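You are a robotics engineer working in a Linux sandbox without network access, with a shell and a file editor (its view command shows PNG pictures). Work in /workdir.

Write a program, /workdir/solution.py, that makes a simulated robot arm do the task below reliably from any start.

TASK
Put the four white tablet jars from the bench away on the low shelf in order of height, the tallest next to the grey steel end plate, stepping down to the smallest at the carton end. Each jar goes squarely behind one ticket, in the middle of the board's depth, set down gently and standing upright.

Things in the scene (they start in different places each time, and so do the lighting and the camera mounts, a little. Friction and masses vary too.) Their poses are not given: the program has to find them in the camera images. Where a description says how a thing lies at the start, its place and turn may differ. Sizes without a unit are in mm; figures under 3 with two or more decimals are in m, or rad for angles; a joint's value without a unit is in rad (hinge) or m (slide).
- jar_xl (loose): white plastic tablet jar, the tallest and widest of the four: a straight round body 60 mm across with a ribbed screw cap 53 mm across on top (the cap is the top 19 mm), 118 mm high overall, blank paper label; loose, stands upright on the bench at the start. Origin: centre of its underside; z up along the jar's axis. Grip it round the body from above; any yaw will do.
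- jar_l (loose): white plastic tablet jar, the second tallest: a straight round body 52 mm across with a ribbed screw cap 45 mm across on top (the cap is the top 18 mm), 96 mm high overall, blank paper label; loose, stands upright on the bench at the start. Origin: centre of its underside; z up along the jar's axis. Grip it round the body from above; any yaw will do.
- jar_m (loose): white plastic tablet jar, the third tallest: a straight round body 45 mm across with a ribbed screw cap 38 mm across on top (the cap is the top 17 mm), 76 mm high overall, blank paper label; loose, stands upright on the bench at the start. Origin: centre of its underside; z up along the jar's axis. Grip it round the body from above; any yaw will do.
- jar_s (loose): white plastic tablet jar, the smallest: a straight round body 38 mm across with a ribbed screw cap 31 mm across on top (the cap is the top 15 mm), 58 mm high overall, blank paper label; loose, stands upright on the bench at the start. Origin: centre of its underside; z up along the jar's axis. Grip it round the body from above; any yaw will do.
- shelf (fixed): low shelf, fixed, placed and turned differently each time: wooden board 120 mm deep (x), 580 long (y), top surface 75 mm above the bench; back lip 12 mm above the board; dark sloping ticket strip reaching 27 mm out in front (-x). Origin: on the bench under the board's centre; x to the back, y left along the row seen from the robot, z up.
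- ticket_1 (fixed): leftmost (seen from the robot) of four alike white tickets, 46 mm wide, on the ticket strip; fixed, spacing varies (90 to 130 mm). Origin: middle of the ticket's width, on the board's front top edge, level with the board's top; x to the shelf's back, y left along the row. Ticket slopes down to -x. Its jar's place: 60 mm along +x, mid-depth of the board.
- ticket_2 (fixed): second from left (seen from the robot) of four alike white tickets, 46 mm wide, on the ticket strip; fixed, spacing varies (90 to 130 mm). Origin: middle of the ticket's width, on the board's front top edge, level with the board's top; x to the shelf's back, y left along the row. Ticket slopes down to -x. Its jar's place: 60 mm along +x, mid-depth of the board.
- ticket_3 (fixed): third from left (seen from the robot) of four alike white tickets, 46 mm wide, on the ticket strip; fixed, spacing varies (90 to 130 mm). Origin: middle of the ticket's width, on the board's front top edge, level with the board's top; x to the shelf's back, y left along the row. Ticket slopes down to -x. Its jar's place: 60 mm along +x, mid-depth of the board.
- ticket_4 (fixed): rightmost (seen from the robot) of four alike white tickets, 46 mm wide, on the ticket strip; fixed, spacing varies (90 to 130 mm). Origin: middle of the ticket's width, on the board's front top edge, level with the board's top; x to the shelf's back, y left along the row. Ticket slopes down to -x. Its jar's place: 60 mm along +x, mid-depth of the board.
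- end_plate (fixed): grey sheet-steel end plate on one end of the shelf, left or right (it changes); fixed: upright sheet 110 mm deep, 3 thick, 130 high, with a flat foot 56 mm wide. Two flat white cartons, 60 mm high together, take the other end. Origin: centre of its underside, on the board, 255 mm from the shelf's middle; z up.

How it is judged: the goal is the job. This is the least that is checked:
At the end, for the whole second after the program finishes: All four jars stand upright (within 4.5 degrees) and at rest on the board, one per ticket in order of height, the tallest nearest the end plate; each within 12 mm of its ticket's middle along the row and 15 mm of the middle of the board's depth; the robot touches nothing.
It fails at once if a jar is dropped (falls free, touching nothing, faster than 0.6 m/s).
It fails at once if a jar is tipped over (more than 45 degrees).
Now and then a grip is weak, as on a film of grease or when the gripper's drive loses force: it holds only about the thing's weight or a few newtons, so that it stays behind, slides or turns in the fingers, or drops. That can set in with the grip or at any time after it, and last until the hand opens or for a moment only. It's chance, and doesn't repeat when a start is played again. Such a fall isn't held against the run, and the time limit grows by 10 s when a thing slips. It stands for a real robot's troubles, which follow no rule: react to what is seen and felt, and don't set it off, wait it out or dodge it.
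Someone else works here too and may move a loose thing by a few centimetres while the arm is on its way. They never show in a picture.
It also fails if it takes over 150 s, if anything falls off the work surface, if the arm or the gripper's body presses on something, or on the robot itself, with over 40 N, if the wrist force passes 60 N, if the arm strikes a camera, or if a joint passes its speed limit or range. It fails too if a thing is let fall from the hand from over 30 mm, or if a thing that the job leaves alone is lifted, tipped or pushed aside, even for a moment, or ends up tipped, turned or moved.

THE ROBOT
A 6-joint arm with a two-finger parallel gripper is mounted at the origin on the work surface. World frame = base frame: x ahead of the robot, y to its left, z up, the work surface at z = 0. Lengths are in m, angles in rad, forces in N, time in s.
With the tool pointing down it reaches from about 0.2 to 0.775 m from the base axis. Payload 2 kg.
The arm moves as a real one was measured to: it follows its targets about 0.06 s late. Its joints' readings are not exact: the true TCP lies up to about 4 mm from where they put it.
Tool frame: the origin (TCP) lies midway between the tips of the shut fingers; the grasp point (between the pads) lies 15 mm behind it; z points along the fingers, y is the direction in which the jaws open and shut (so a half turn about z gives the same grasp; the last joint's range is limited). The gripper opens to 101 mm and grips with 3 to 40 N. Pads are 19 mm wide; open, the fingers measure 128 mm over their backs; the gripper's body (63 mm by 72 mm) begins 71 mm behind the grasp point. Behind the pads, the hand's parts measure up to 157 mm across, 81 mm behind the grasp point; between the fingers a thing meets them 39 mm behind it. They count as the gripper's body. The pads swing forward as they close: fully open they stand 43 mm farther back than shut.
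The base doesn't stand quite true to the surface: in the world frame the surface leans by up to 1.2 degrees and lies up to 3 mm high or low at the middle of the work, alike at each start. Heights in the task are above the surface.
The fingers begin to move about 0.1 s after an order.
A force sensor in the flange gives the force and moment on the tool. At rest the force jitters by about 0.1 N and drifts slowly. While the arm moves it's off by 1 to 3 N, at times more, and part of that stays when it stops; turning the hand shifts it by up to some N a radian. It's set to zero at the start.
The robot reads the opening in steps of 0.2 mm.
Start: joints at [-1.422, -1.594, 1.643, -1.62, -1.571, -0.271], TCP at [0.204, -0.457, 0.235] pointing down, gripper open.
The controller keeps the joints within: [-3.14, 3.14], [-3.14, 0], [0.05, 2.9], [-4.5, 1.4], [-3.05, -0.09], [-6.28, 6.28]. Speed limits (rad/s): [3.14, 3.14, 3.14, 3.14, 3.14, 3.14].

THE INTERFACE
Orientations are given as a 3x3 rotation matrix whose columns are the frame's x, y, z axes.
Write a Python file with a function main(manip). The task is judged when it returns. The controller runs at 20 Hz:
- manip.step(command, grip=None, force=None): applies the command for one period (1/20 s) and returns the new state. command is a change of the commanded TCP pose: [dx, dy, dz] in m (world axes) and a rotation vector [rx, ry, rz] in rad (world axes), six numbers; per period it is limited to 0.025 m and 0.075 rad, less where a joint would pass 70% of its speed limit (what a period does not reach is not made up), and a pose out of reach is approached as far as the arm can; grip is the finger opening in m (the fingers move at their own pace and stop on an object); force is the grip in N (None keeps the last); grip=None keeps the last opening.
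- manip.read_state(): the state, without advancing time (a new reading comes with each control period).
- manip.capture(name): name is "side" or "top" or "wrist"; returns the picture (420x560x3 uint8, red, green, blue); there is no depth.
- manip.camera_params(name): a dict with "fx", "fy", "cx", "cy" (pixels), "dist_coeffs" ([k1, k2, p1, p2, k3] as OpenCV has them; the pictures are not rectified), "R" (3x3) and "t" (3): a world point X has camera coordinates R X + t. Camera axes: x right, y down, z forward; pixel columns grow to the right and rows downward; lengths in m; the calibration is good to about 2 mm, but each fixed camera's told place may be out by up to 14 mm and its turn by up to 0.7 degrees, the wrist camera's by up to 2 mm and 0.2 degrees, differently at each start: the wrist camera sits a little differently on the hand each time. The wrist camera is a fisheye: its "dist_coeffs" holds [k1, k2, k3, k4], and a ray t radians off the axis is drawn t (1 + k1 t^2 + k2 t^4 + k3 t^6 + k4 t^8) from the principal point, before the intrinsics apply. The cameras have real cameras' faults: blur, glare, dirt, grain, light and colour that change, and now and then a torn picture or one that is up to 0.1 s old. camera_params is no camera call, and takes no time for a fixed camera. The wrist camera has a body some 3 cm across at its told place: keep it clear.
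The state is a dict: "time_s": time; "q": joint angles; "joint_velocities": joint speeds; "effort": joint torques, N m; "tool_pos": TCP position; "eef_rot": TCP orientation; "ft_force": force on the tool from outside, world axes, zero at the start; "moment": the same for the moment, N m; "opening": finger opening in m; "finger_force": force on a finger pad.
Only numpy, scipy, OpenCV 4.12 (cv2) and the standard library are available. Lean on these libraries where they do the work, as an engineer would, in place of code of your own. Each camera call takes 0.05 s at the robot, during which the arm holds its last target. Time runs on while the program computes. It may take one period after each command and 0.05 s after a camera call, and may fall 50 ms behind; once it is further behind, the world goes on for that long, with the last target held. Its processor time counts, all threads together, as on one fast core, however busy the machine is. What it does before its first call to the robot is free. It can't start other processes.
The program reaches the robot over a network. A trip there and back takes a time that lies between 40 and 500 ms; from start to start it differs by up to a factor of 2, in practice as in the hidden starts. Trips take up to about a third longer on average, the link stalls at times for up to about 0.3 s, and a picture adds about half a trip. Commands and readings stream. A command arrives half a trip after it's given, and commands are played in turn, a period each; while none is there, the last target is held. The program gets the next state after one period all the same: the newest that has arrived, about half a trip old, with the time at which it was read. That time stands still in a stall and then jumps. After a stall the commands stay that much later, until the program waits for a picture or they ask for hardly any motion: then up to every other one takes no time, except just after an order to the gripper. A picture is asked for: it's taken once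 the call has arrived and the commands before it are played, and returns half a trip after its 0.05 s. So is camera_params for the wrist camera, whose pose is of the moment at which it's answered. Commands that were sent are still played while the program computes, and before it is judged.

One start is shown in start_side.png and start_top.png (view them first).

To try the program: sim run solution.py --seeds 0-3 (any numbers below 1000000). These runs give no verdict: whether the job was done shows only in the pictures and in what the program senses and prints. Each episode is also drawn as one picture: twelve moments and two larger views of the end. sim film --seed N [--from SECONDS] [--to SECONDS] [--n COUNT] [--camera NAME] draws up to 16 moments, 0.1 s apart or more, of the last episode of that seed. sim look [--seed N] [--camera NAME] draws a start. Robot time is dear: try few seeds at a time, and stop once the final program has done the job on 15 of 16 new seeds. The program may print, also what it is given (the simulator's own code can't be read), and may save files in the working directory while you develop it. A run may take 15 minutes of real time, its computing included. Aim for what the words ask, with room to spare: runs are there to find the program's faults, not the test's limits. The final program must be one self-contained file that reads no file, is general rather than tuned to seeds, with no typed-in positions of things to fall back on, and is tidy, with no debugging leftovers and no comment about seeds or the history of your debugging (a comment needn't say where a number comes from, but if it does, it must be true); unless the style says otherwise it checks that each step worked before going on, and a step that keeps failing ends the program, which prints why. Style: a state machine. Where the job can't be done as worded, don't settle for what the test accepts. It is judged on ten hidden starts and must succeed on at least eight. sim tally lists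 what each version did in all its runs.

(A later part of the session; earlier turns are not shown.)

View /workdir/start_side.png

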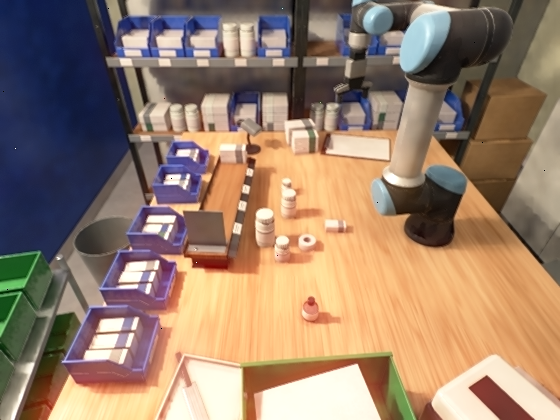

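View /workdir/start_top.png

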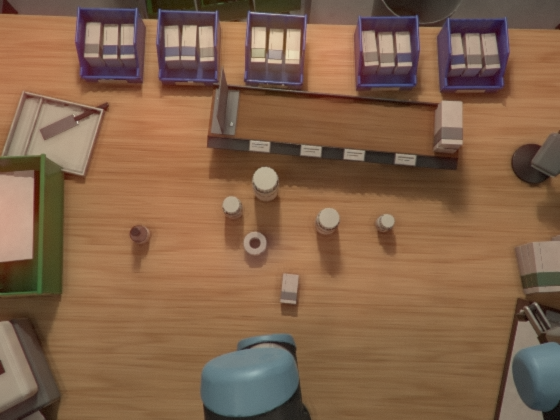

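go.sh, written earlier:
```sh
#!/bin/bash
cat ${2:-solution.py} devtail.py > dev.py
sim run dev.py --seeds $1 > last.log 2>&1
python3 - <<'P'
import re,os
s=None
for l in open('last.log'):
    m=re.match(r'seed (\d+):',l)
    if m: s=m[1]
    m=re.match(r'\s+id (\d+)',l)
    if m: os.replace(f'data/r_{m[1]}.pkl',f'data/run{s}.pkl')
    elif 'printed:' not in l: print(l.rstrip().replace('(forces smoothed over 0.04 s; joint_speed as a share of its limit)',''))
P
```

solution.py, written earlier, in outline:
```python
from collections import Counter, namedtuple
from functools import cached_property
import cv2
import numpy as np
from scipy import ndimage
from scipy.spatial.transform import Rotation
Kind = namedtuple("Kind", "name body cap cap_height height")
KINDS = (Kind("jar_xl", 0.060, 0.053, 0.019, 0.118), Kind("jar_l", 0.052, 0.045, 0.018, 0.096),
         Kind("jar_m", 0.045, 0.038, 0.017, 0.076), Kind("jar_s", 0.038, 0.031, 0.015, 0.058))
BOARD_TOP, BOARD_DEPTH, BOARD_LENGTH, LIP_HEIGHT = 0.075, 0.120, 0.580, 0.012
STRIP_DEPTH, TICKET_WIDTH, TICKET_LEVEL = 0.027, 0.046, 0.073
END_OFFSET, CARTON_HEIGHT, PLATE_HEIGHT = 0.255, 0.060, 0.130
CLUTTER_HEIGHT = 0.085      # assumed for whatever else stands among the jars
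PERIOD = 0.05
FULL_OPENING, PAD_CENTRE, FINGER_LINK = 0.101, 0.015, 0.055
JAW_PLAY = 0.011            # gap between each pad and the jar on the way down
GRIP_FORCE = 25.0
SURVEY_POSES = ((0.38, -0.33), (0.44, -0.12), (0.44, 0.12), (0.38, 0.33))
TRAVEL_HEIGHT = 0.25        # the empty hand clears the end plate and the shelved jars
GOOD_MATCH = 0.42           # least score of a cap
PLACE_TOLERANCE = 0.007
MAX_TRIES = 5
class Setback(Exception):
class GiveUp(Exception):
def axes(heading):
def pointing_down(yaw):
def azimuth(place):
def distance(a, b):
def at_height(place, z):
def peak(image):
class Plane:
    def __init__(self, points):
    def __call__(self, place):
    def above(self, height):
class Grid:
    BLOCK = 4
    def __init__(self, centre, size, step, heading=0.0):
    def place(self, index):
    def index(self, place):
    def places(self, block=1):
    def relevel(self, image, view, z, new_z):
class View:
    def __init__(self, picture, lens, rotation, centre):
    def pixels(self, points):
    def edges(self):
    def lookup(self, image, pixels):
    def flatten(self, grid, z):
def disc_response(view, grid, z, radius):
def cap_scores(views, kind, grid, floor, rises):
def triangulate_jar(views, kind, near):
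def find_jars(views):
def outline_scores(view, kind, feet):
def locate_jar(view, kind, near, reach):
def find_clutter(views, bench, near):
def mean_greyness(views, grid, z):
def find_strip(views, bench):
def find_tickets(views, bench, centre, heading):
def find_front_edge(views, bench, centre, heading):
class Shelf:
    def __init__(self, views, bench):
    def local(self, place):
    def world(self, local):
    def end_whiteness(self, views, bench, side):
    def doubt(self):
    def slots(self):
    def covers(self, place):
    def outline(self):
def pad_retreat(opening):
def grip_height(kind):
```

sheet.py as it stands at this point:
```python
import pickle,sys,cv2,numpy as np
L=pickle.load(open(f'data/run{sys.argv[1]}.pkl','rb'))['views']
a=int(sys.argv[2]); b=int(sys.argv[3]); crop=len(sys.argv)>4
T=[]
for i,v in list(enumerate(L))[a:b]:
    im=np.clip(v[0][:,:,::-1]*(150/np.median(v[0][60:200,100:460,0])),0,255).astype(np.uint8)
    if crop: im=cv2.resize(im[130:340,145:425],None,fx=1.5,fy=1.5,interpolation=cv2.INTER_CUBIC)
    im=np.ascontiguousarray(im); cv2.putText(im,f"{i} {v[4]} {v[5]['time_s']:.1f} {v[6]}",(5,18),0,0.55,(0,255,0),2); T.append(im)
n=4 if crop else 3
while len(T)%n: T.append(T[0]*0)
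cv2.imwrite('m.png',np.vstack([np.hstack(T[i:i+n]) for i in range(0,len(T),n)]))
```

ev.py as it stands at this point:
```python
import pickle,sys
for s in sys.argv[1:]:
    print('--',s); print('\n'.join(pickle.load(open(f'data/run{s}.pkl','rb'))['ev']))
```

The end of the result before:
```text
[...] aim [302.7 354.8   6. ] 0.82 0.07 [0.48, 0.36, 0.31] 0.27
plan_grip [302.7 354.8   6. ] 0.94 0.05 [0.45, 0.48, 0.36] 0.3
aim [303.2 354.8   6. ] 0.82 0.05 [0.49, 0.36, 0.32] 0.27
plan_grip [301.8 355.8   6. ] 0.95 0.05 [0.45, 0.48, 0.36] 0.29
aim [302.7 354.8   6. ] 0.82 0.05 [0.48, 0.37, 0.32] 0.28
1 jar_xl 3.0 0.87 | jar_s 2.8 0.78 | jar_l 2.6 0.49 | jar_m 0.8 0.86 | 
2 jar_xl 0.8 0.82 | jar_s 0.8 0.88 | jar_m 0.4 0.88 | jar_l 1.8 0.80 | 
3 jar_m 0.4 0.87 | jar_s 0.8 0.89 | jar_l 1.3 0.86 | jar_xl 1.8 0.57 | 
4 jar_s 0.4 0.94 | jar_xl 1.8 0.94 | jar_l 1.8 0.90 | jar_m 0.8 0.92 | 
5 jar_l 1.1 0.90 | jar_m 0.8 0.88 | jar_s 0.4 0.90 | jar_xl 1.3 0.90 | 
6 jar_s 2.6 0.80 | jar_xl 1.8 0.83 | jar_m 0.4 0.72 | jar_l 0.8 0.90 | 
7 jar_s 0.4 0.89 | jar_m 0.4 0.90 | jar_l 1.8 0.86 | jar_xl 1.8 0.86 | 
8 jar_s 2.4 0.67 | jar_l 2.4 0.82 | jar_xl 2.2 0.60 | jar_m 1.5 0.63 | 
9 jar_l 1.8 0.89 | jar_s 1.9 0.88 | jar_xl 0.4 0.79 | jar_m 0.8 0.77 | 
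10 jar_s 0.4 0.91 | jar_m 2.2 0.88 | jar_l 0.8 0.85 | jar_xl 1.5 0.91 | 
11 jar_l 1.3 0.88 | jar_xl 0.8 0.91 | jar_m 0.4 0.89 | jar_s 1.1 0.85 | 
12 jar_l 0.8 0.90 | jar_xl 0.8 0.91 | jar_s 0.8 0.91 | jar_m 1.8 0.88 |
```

```bash
cd /workdir; sed -i 's/^GOOD_MATCH = 0.42 .*/GOOD_MATCH = 0.52           # least score of a jar'"'"'s outline/' solution.py; ./go.sh 2-3; python3 ev.py 2 3; python3 sheet.py 3 6 38 c
```

View /workdir/m.png

```text
seed 2: ran (98.13 s, 1.07 s of it while the program computed)
  peaks : {'wrist_N': 14.32, 'joint_speed': 0.46}; upsets: ['jar_xl was moved 19 mm at 17.3 s']
      12.5 s  the end plate is on the left
      18.2 s  jar_xl: aim: the jar has been moved
      37.2 s  jar_xl: set down 0.8 mm from its place
      56.8 s  jar_l: set down 1.1 mm from its place
      78.3 s  jar_m: set down 1.8 mm from its place
      96.8 s  jar_s: set down 1.3 mm from its place
    All four jars stand in their places.
seed 3: ran (92.27 s, 1.15 s of it while the program computed)
  peaks : {'wrist_N': 14.33, 'joint_speed': 0.38}; upsets: ['jar_xl was moved 25 mm at 6.2 s']
      12.6 s  the end plate is on the left
      32.8 s  jar_xl: set down 1.3 mm from its place
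      53.8 s  jar_l: set down 1.1 mm from its place
      72.4 s  jar_m: set down 1.3 mm from its place
      90.9 s  jar_s: set down 2.2 mm from its place
    All four jars stand in their places.
seed 2 drawn, picture: /workdir/pics/film_19_2.png
seed 3 drawn, picture: /workdir/pics/film_19_3.png
2 run
-- 2
shelf [ 0.61550862 -0.11088831] -0.087 tk 0.72 lead 0.16 [[-14.5, -169.5], [-14.5, -64.5], [-14.5, 48.5], [-14.5, 167.5]] slope [-0.00142694  0.01634726] z -0.0022
15.2 plan_grip jar_xl [441.2 100.2   0. ] d=[-0.3  0.8  0. ] sc=0.89
yaw -47 room 26
18.2 aim jar_xl [458.   92.5  -0.6] d=[16.8 -7.8  0. ] sc=0.82
21.3 plan_grip jar_xl [458.3  91.2  -0.7] d=[ 0.3 -1.3  0. ] sc=0.90
yaw -19 room 29
23.4 aim jar_xl [458.   91.   -0.8] d=[-0.3 -0.3  0. ] sc=0.68
touch err -0.0 open 59.1
37.2 release jar_xl [689.1  50.5  73.3] d=[-0.8 -0.3  0. ] sc=0.62
40.9 plan_grip jar_l [ 400.7 -235.8   -6. ] d=[-0.8  1.8  0. ] sc=0.95
yaw -85 room 11
44.4 aim jar_l [ 403.  -234.5   -6. ] d=[2.3 1.3 0. ] sc=0.56
touch err -1.2 open 51.3
56.8 release jar_l [678.8 -67.1  71.3] d=[-0.8  0.8  0. ] sc=0.89
60.8 plan_grip jar_m [395.2 345.8   3. ] d=[1.7 0.3 0. ] sc=0.92
yaw 91 room 15
64.2 aim jar_m [398.5 344.    3.5] d=[ 3.2 -1.7  0. ] sc=0.63
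touch err 1.6 open 44.1
78.3 release jar_m [ 670.9 -181.6   69.5] d=[ 1.2 -1.3  0. ] sc=0.69
81.8 plan_grip jar_s [558.2 -57.8  -3. ] d=[-0.2  0.8  0. ] sc=0.91
yaw -1 room 0
84.1 aim jar_s [557.  -60.5  -3.3] d=[-1.2 -2.8  0. ] sc=0.74
touch err 8.6 open 36.5
96.8 release jar_s [ 661.8 -285.2   67.8] d=[ 1.2 -0.2  0. ] sc=0.85
-- 3
shelf [ 0.63455116 -0.12342863] 0.015 tk 0.78 lead 0.59 [[-12.4, -168.5], [-12.7, -62.5], [-13.0, 52.5], [-13.3, 156.5]] slope [-0.00322931  0.01999168] z -0.0012
16.6 plan_grip jar_xl [302.7 354.8   6. ] d=[-10.8  23.2   0. ] sc=0.94
yaw -40 room 24
19.6 aim jar_xl [303.  354.5   6.4] d=[ 0.3 -0.3  0. ] sc=0.84
touch err 3.6 open 59.1
32.8 release jar_xl [692.5  35.2  73.7] d=[0.2 1.3 0. ] sc=0.89
36.6 plan_grip jar_l [ 492.2 -432.2  -10. ] d=[-1.2  1.2  0. ] sc=0.95
yaw 49 room 19
39.9 aim jar_l [ 490.5 -437.5  -10. ] d=[-1.7 -5.2  0. ] sc=0.81
40.6 aim jar_l [ 490.8 -436.8  -10.1] d=[0.3 0.8 0. ] sc=0.83
touch err -3.2 open 51.3
53.8 release jar_l [694.5 -69.3  71.6] d=[0.8 0.8 0. ] sc=0.89
57.2 plan_grip jar_m [433.7 202.8   3. ] d=[1.2 1.3 0. ] sc=0.95
yaw -5 room 27
59.5 aim jar_m [434.  201.    2.9] d=[ 0.3 -1.8  0. ] sc=0.86
touch err 3.2 open 44.1
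72.4 release jar_m [ 695.2 -183.8   69.3] d=[-0.2  1.3  0. ] sc=0.90
75.8 plan_grip jar_s [487.8 -60.8  -3. ] d=[0.3 0.8 0. ] sc=0.95
yaw 43 room 19
78.6 aim jar_s [488.  -64.5  -2.5] d=[ 0.3 -3.8  0. ] sc=0.85
touch err 1.6 open 37.1
90.9 release jar_s [ 698.3 -292.8   67.2] d=[ 1.2 -1.7  0. ] sc=0.90
```

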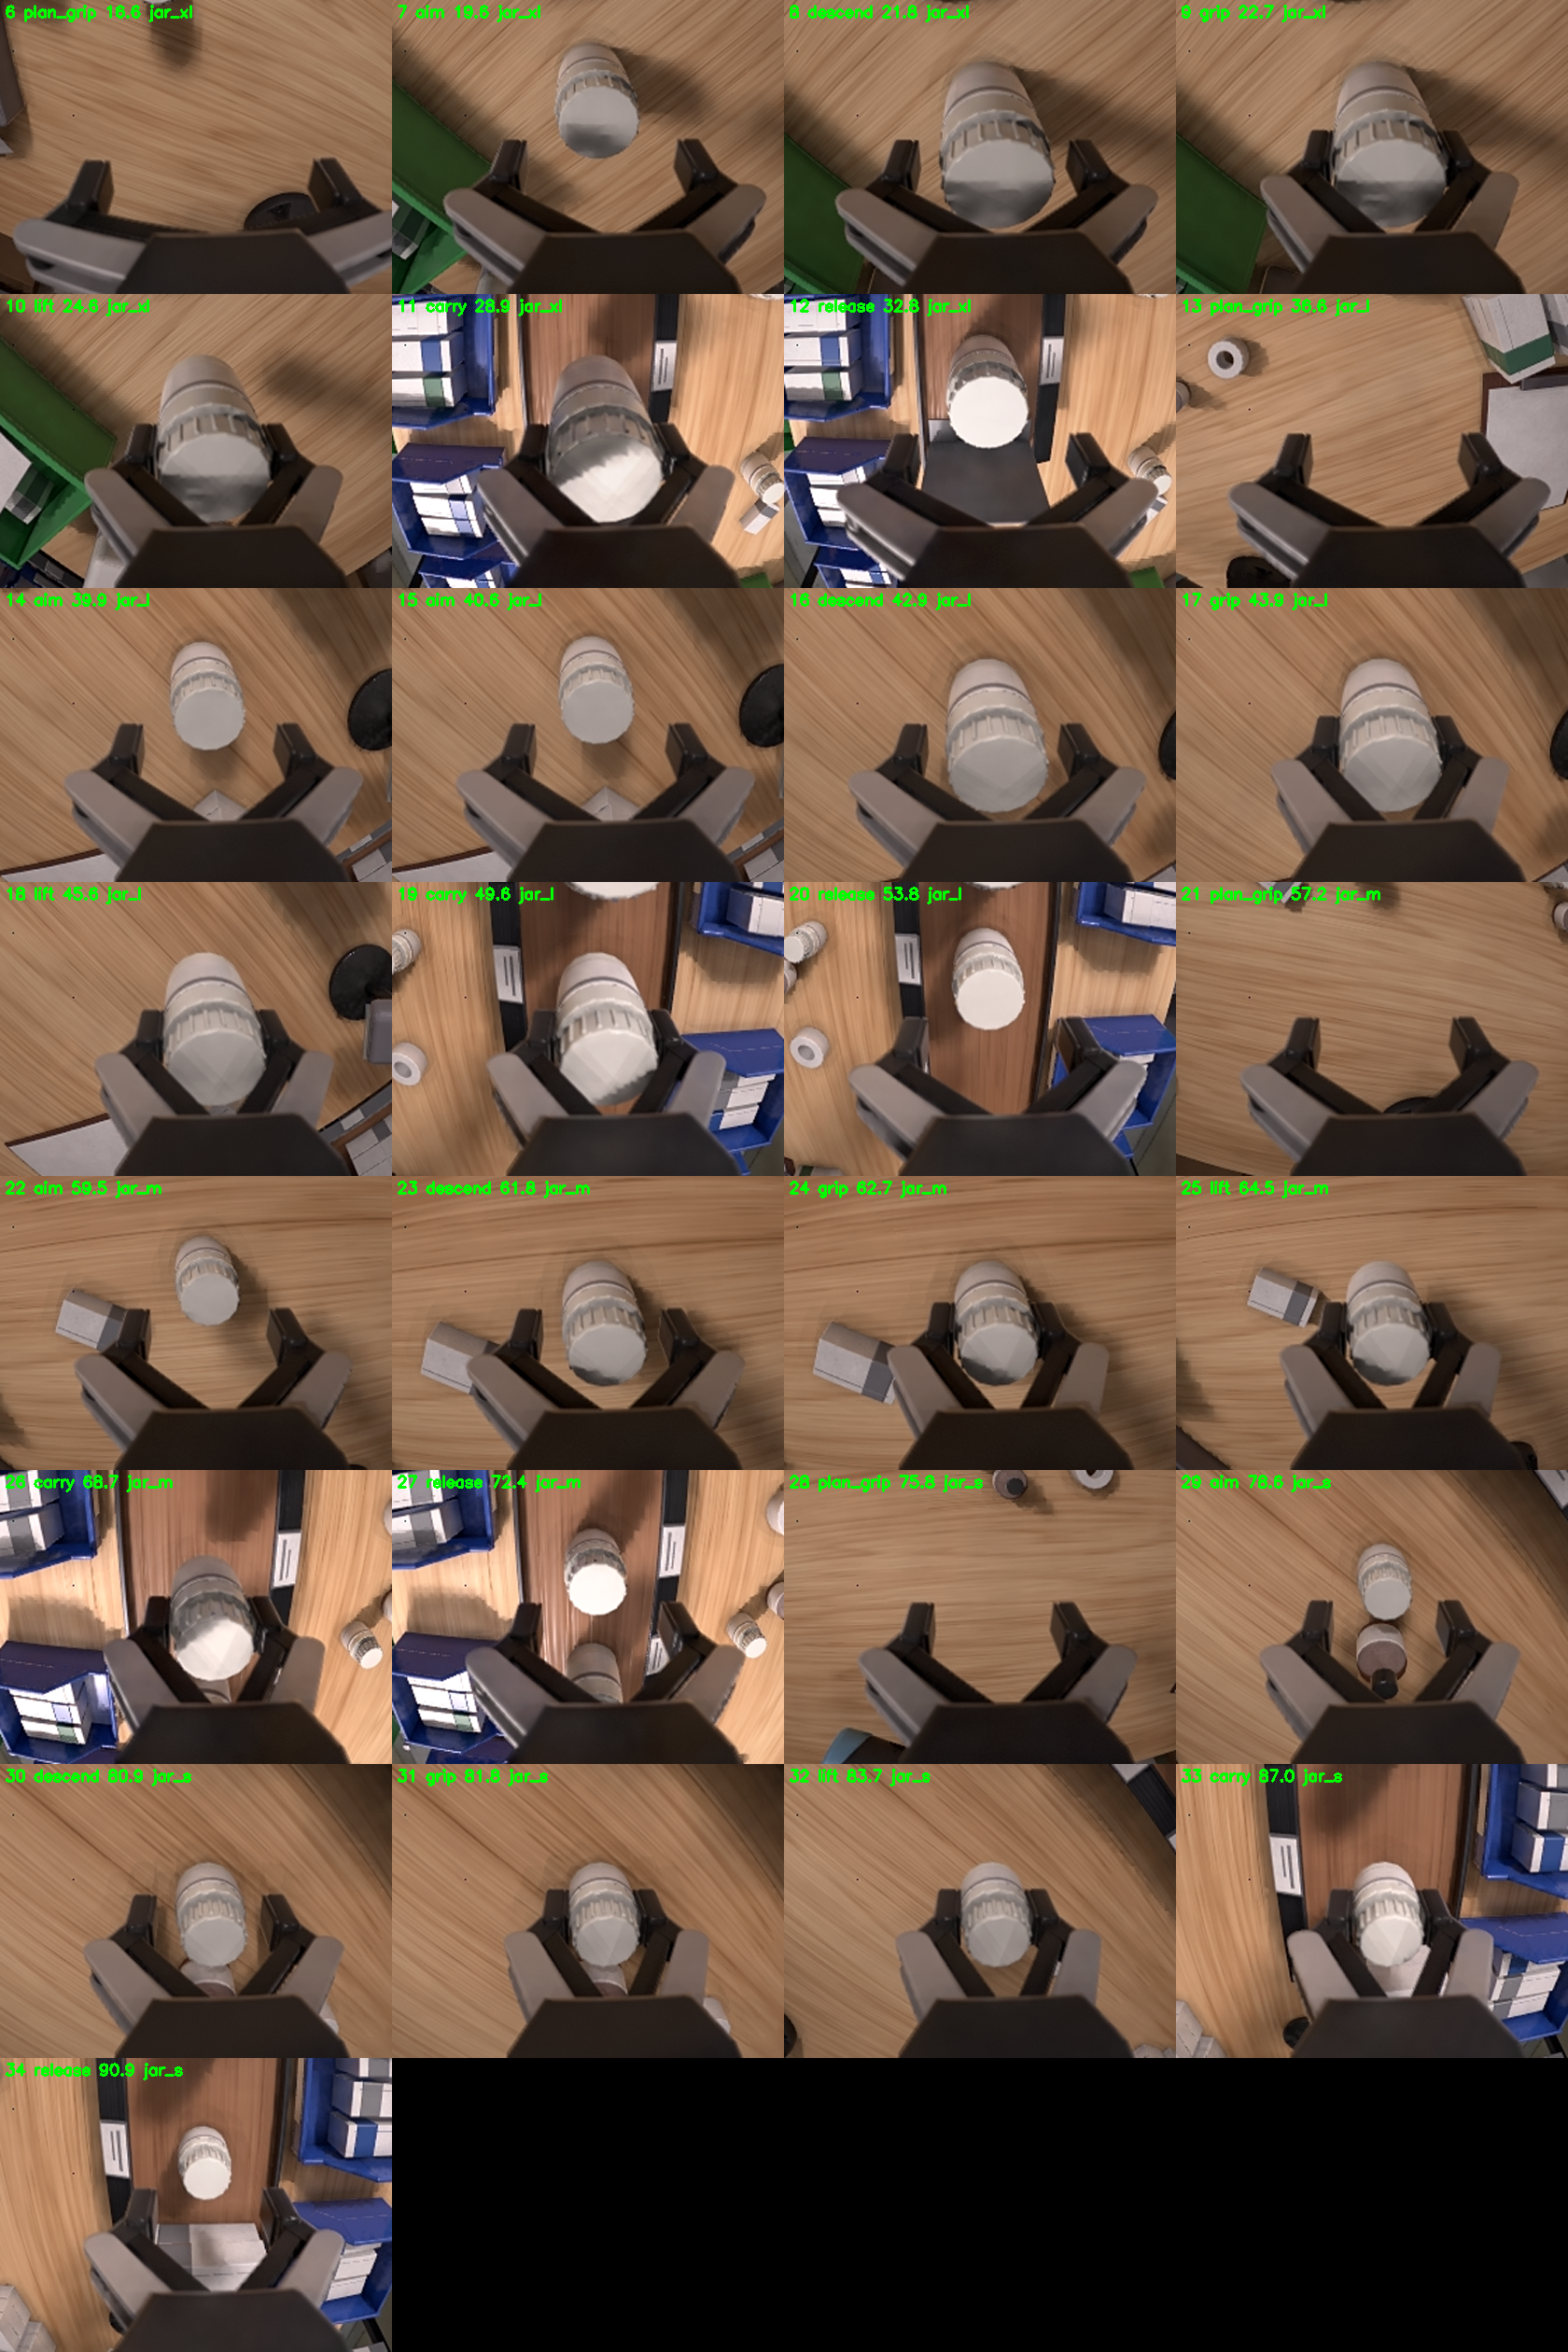

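```bash
cd /workdir; cat > tr.py <<'E'
import pickle,sys,numpy as np,matplotlib
matplotlib.use('Agg'); import matplotlib.pyplot as P
T=pickle.load(open(f'data/run{sys.argv[1]}.pkl','rb'))['trace']
A=np.array([t[1:] for t in T]); n=[t[0] for t in T]
f,a=P.subplots(4,1,figsize=(18,11),sharex=True)
a[0].plot(A[:,0],A[:,3]);a[1].plot(A[:,0],A[:,7:10]);a[2].plot(A[:,0],A[:,10]);a[3].plot(A[:,0],A[:,11])
for i in range(1,len(n)):
    if n[i]!=n[i-1]:
        for x in a: x.axvline(A[i,0],c='k',lw=.3)
        if len(sys.argv)<3 or float(sys.argv[2])<A[i,0]<float(sys.argv[3]): a[0].text(A[i,0],0.2,n[i],rotation=90,size=8)
if len(sys.argv)>2: a[0].set_xlim(float(sys.argv[2]),float(sys.argv[3]))
P.tight_layout();P.savefig('tr.png',dpi=90)
E
python3 tr.py 2; python3 sheet.py 2 24 40 c
```

View /workdir/m.png

```text
Traceback (most recent call last):
  File "/workdir/tr.py", line 1, in <module>
    import pickle,sys,numpy as np,matplotlib
ModuleNotFoundError: No module named 'matplotlib'
```

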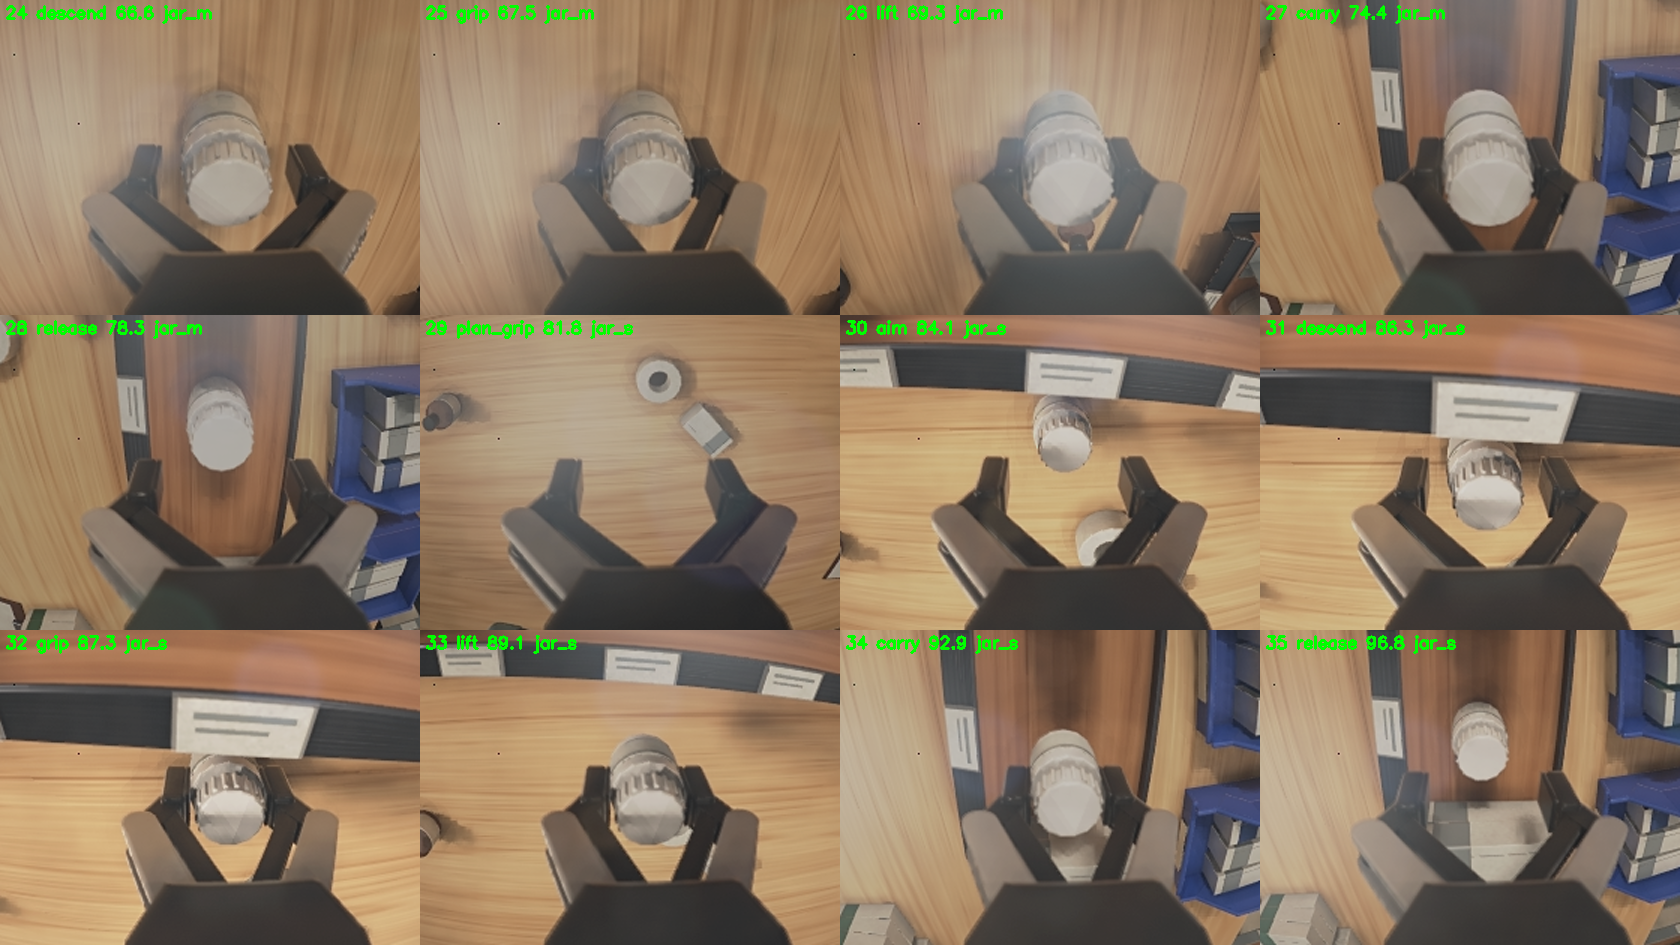

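```bash
cd /workdir; cat > tr.py <<'E'
import pickle,sys,numpy as np,cv2
T=pickle.load(open(f'data/run{sys.argv[1]}.pkl','rb'))['trace']
if len(sys.argv)>2: T=[t for t in T if float(sys.argv[2])<t[1]<float(sys.argv[3])]
A=np.array([t[1:] for t in T]); n=[t[0] for t in T]
W,H=1800,260; im=np.full((H*4,W,3),255,np.uint8); X=(A[:,0]-A[0,0])/(A[-1,0]-A[0,0])*(W-70)+60
for k,cols in enumerate(([3],[7,8,9],[10],[11])):
    lo,hi=A[:,cols].min(),A[:,cols].max()+1e-6
    for v in np.linspace(lo,hi,5):
        y=int(k*H+H-10-(v-lo)/(hi-lo)*(H-20)); cv2.line(im,(60,y),(W,y),(220,220,220)); cv2.putText(im,f'{v:.3g}',(0,y+4),0,.4,(0,0,0))
    for c,col in zip(cols[::-1],((200,0,0),(0,170,0),(0,0,220))):
        cv2.polylines(im,[np.c_[X,k*H+H-10-(A[:,c]-lo)/(hi-lo)*(H-20)].astype(np.int32)],False,col)
j=0
for i in range(1,len(n)):
    if n[i]!=n[i-1]:
        j+=1; cv2.line(im,(int(X[i]),0),(int(X[i]),4*H),(170,170,170)); cv2.putText(im,f'{n[i]} {A[i,0]:.1f}',(int(X[i]),14+14*(j%6)),0,.4,(0,0,0))
cv2.imwrite('tr.png',im)
E
python3 tr.py 2 60 98
cat > t8.py <<'E'
from solution import *
import pickle,sys
rows=[]
for s in sys.argv[1:]:
    R=pickle.load(open(f'data/run{s}.pkl','rb')); L=R['views']; V=[View(*v[:4]) for v in L]
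    J=find_jars(V[:4]); b=Plane([j[0] for j in J.values()]); r=[]
    for v,l in zip(V,L):
        if l[4]=='plan_grip':
            g=Grid(v.centre,(.32,.32),.001); c=np.exp(v.flatten(g,b.above(.015))[0]); c=np.clip(c/np.median(c)*130,0,255)[...,::-1].astype(np.uint8).copy()
            for p in g.index(find_clutter(V[:6]+[v],b,v.centre)).astype(int): c[min(p[0],319),min(p[1],319)]=(0,0,255)
            r.append(c)
    rows.append(np.hstack((r+[r[0]*0]*5)[:5]))
cv2.imwrite('m.png',np.vstack(rows))
E
python3 t8.py 2 3
```

View /workdir/m.png

View /workdir/tr.png

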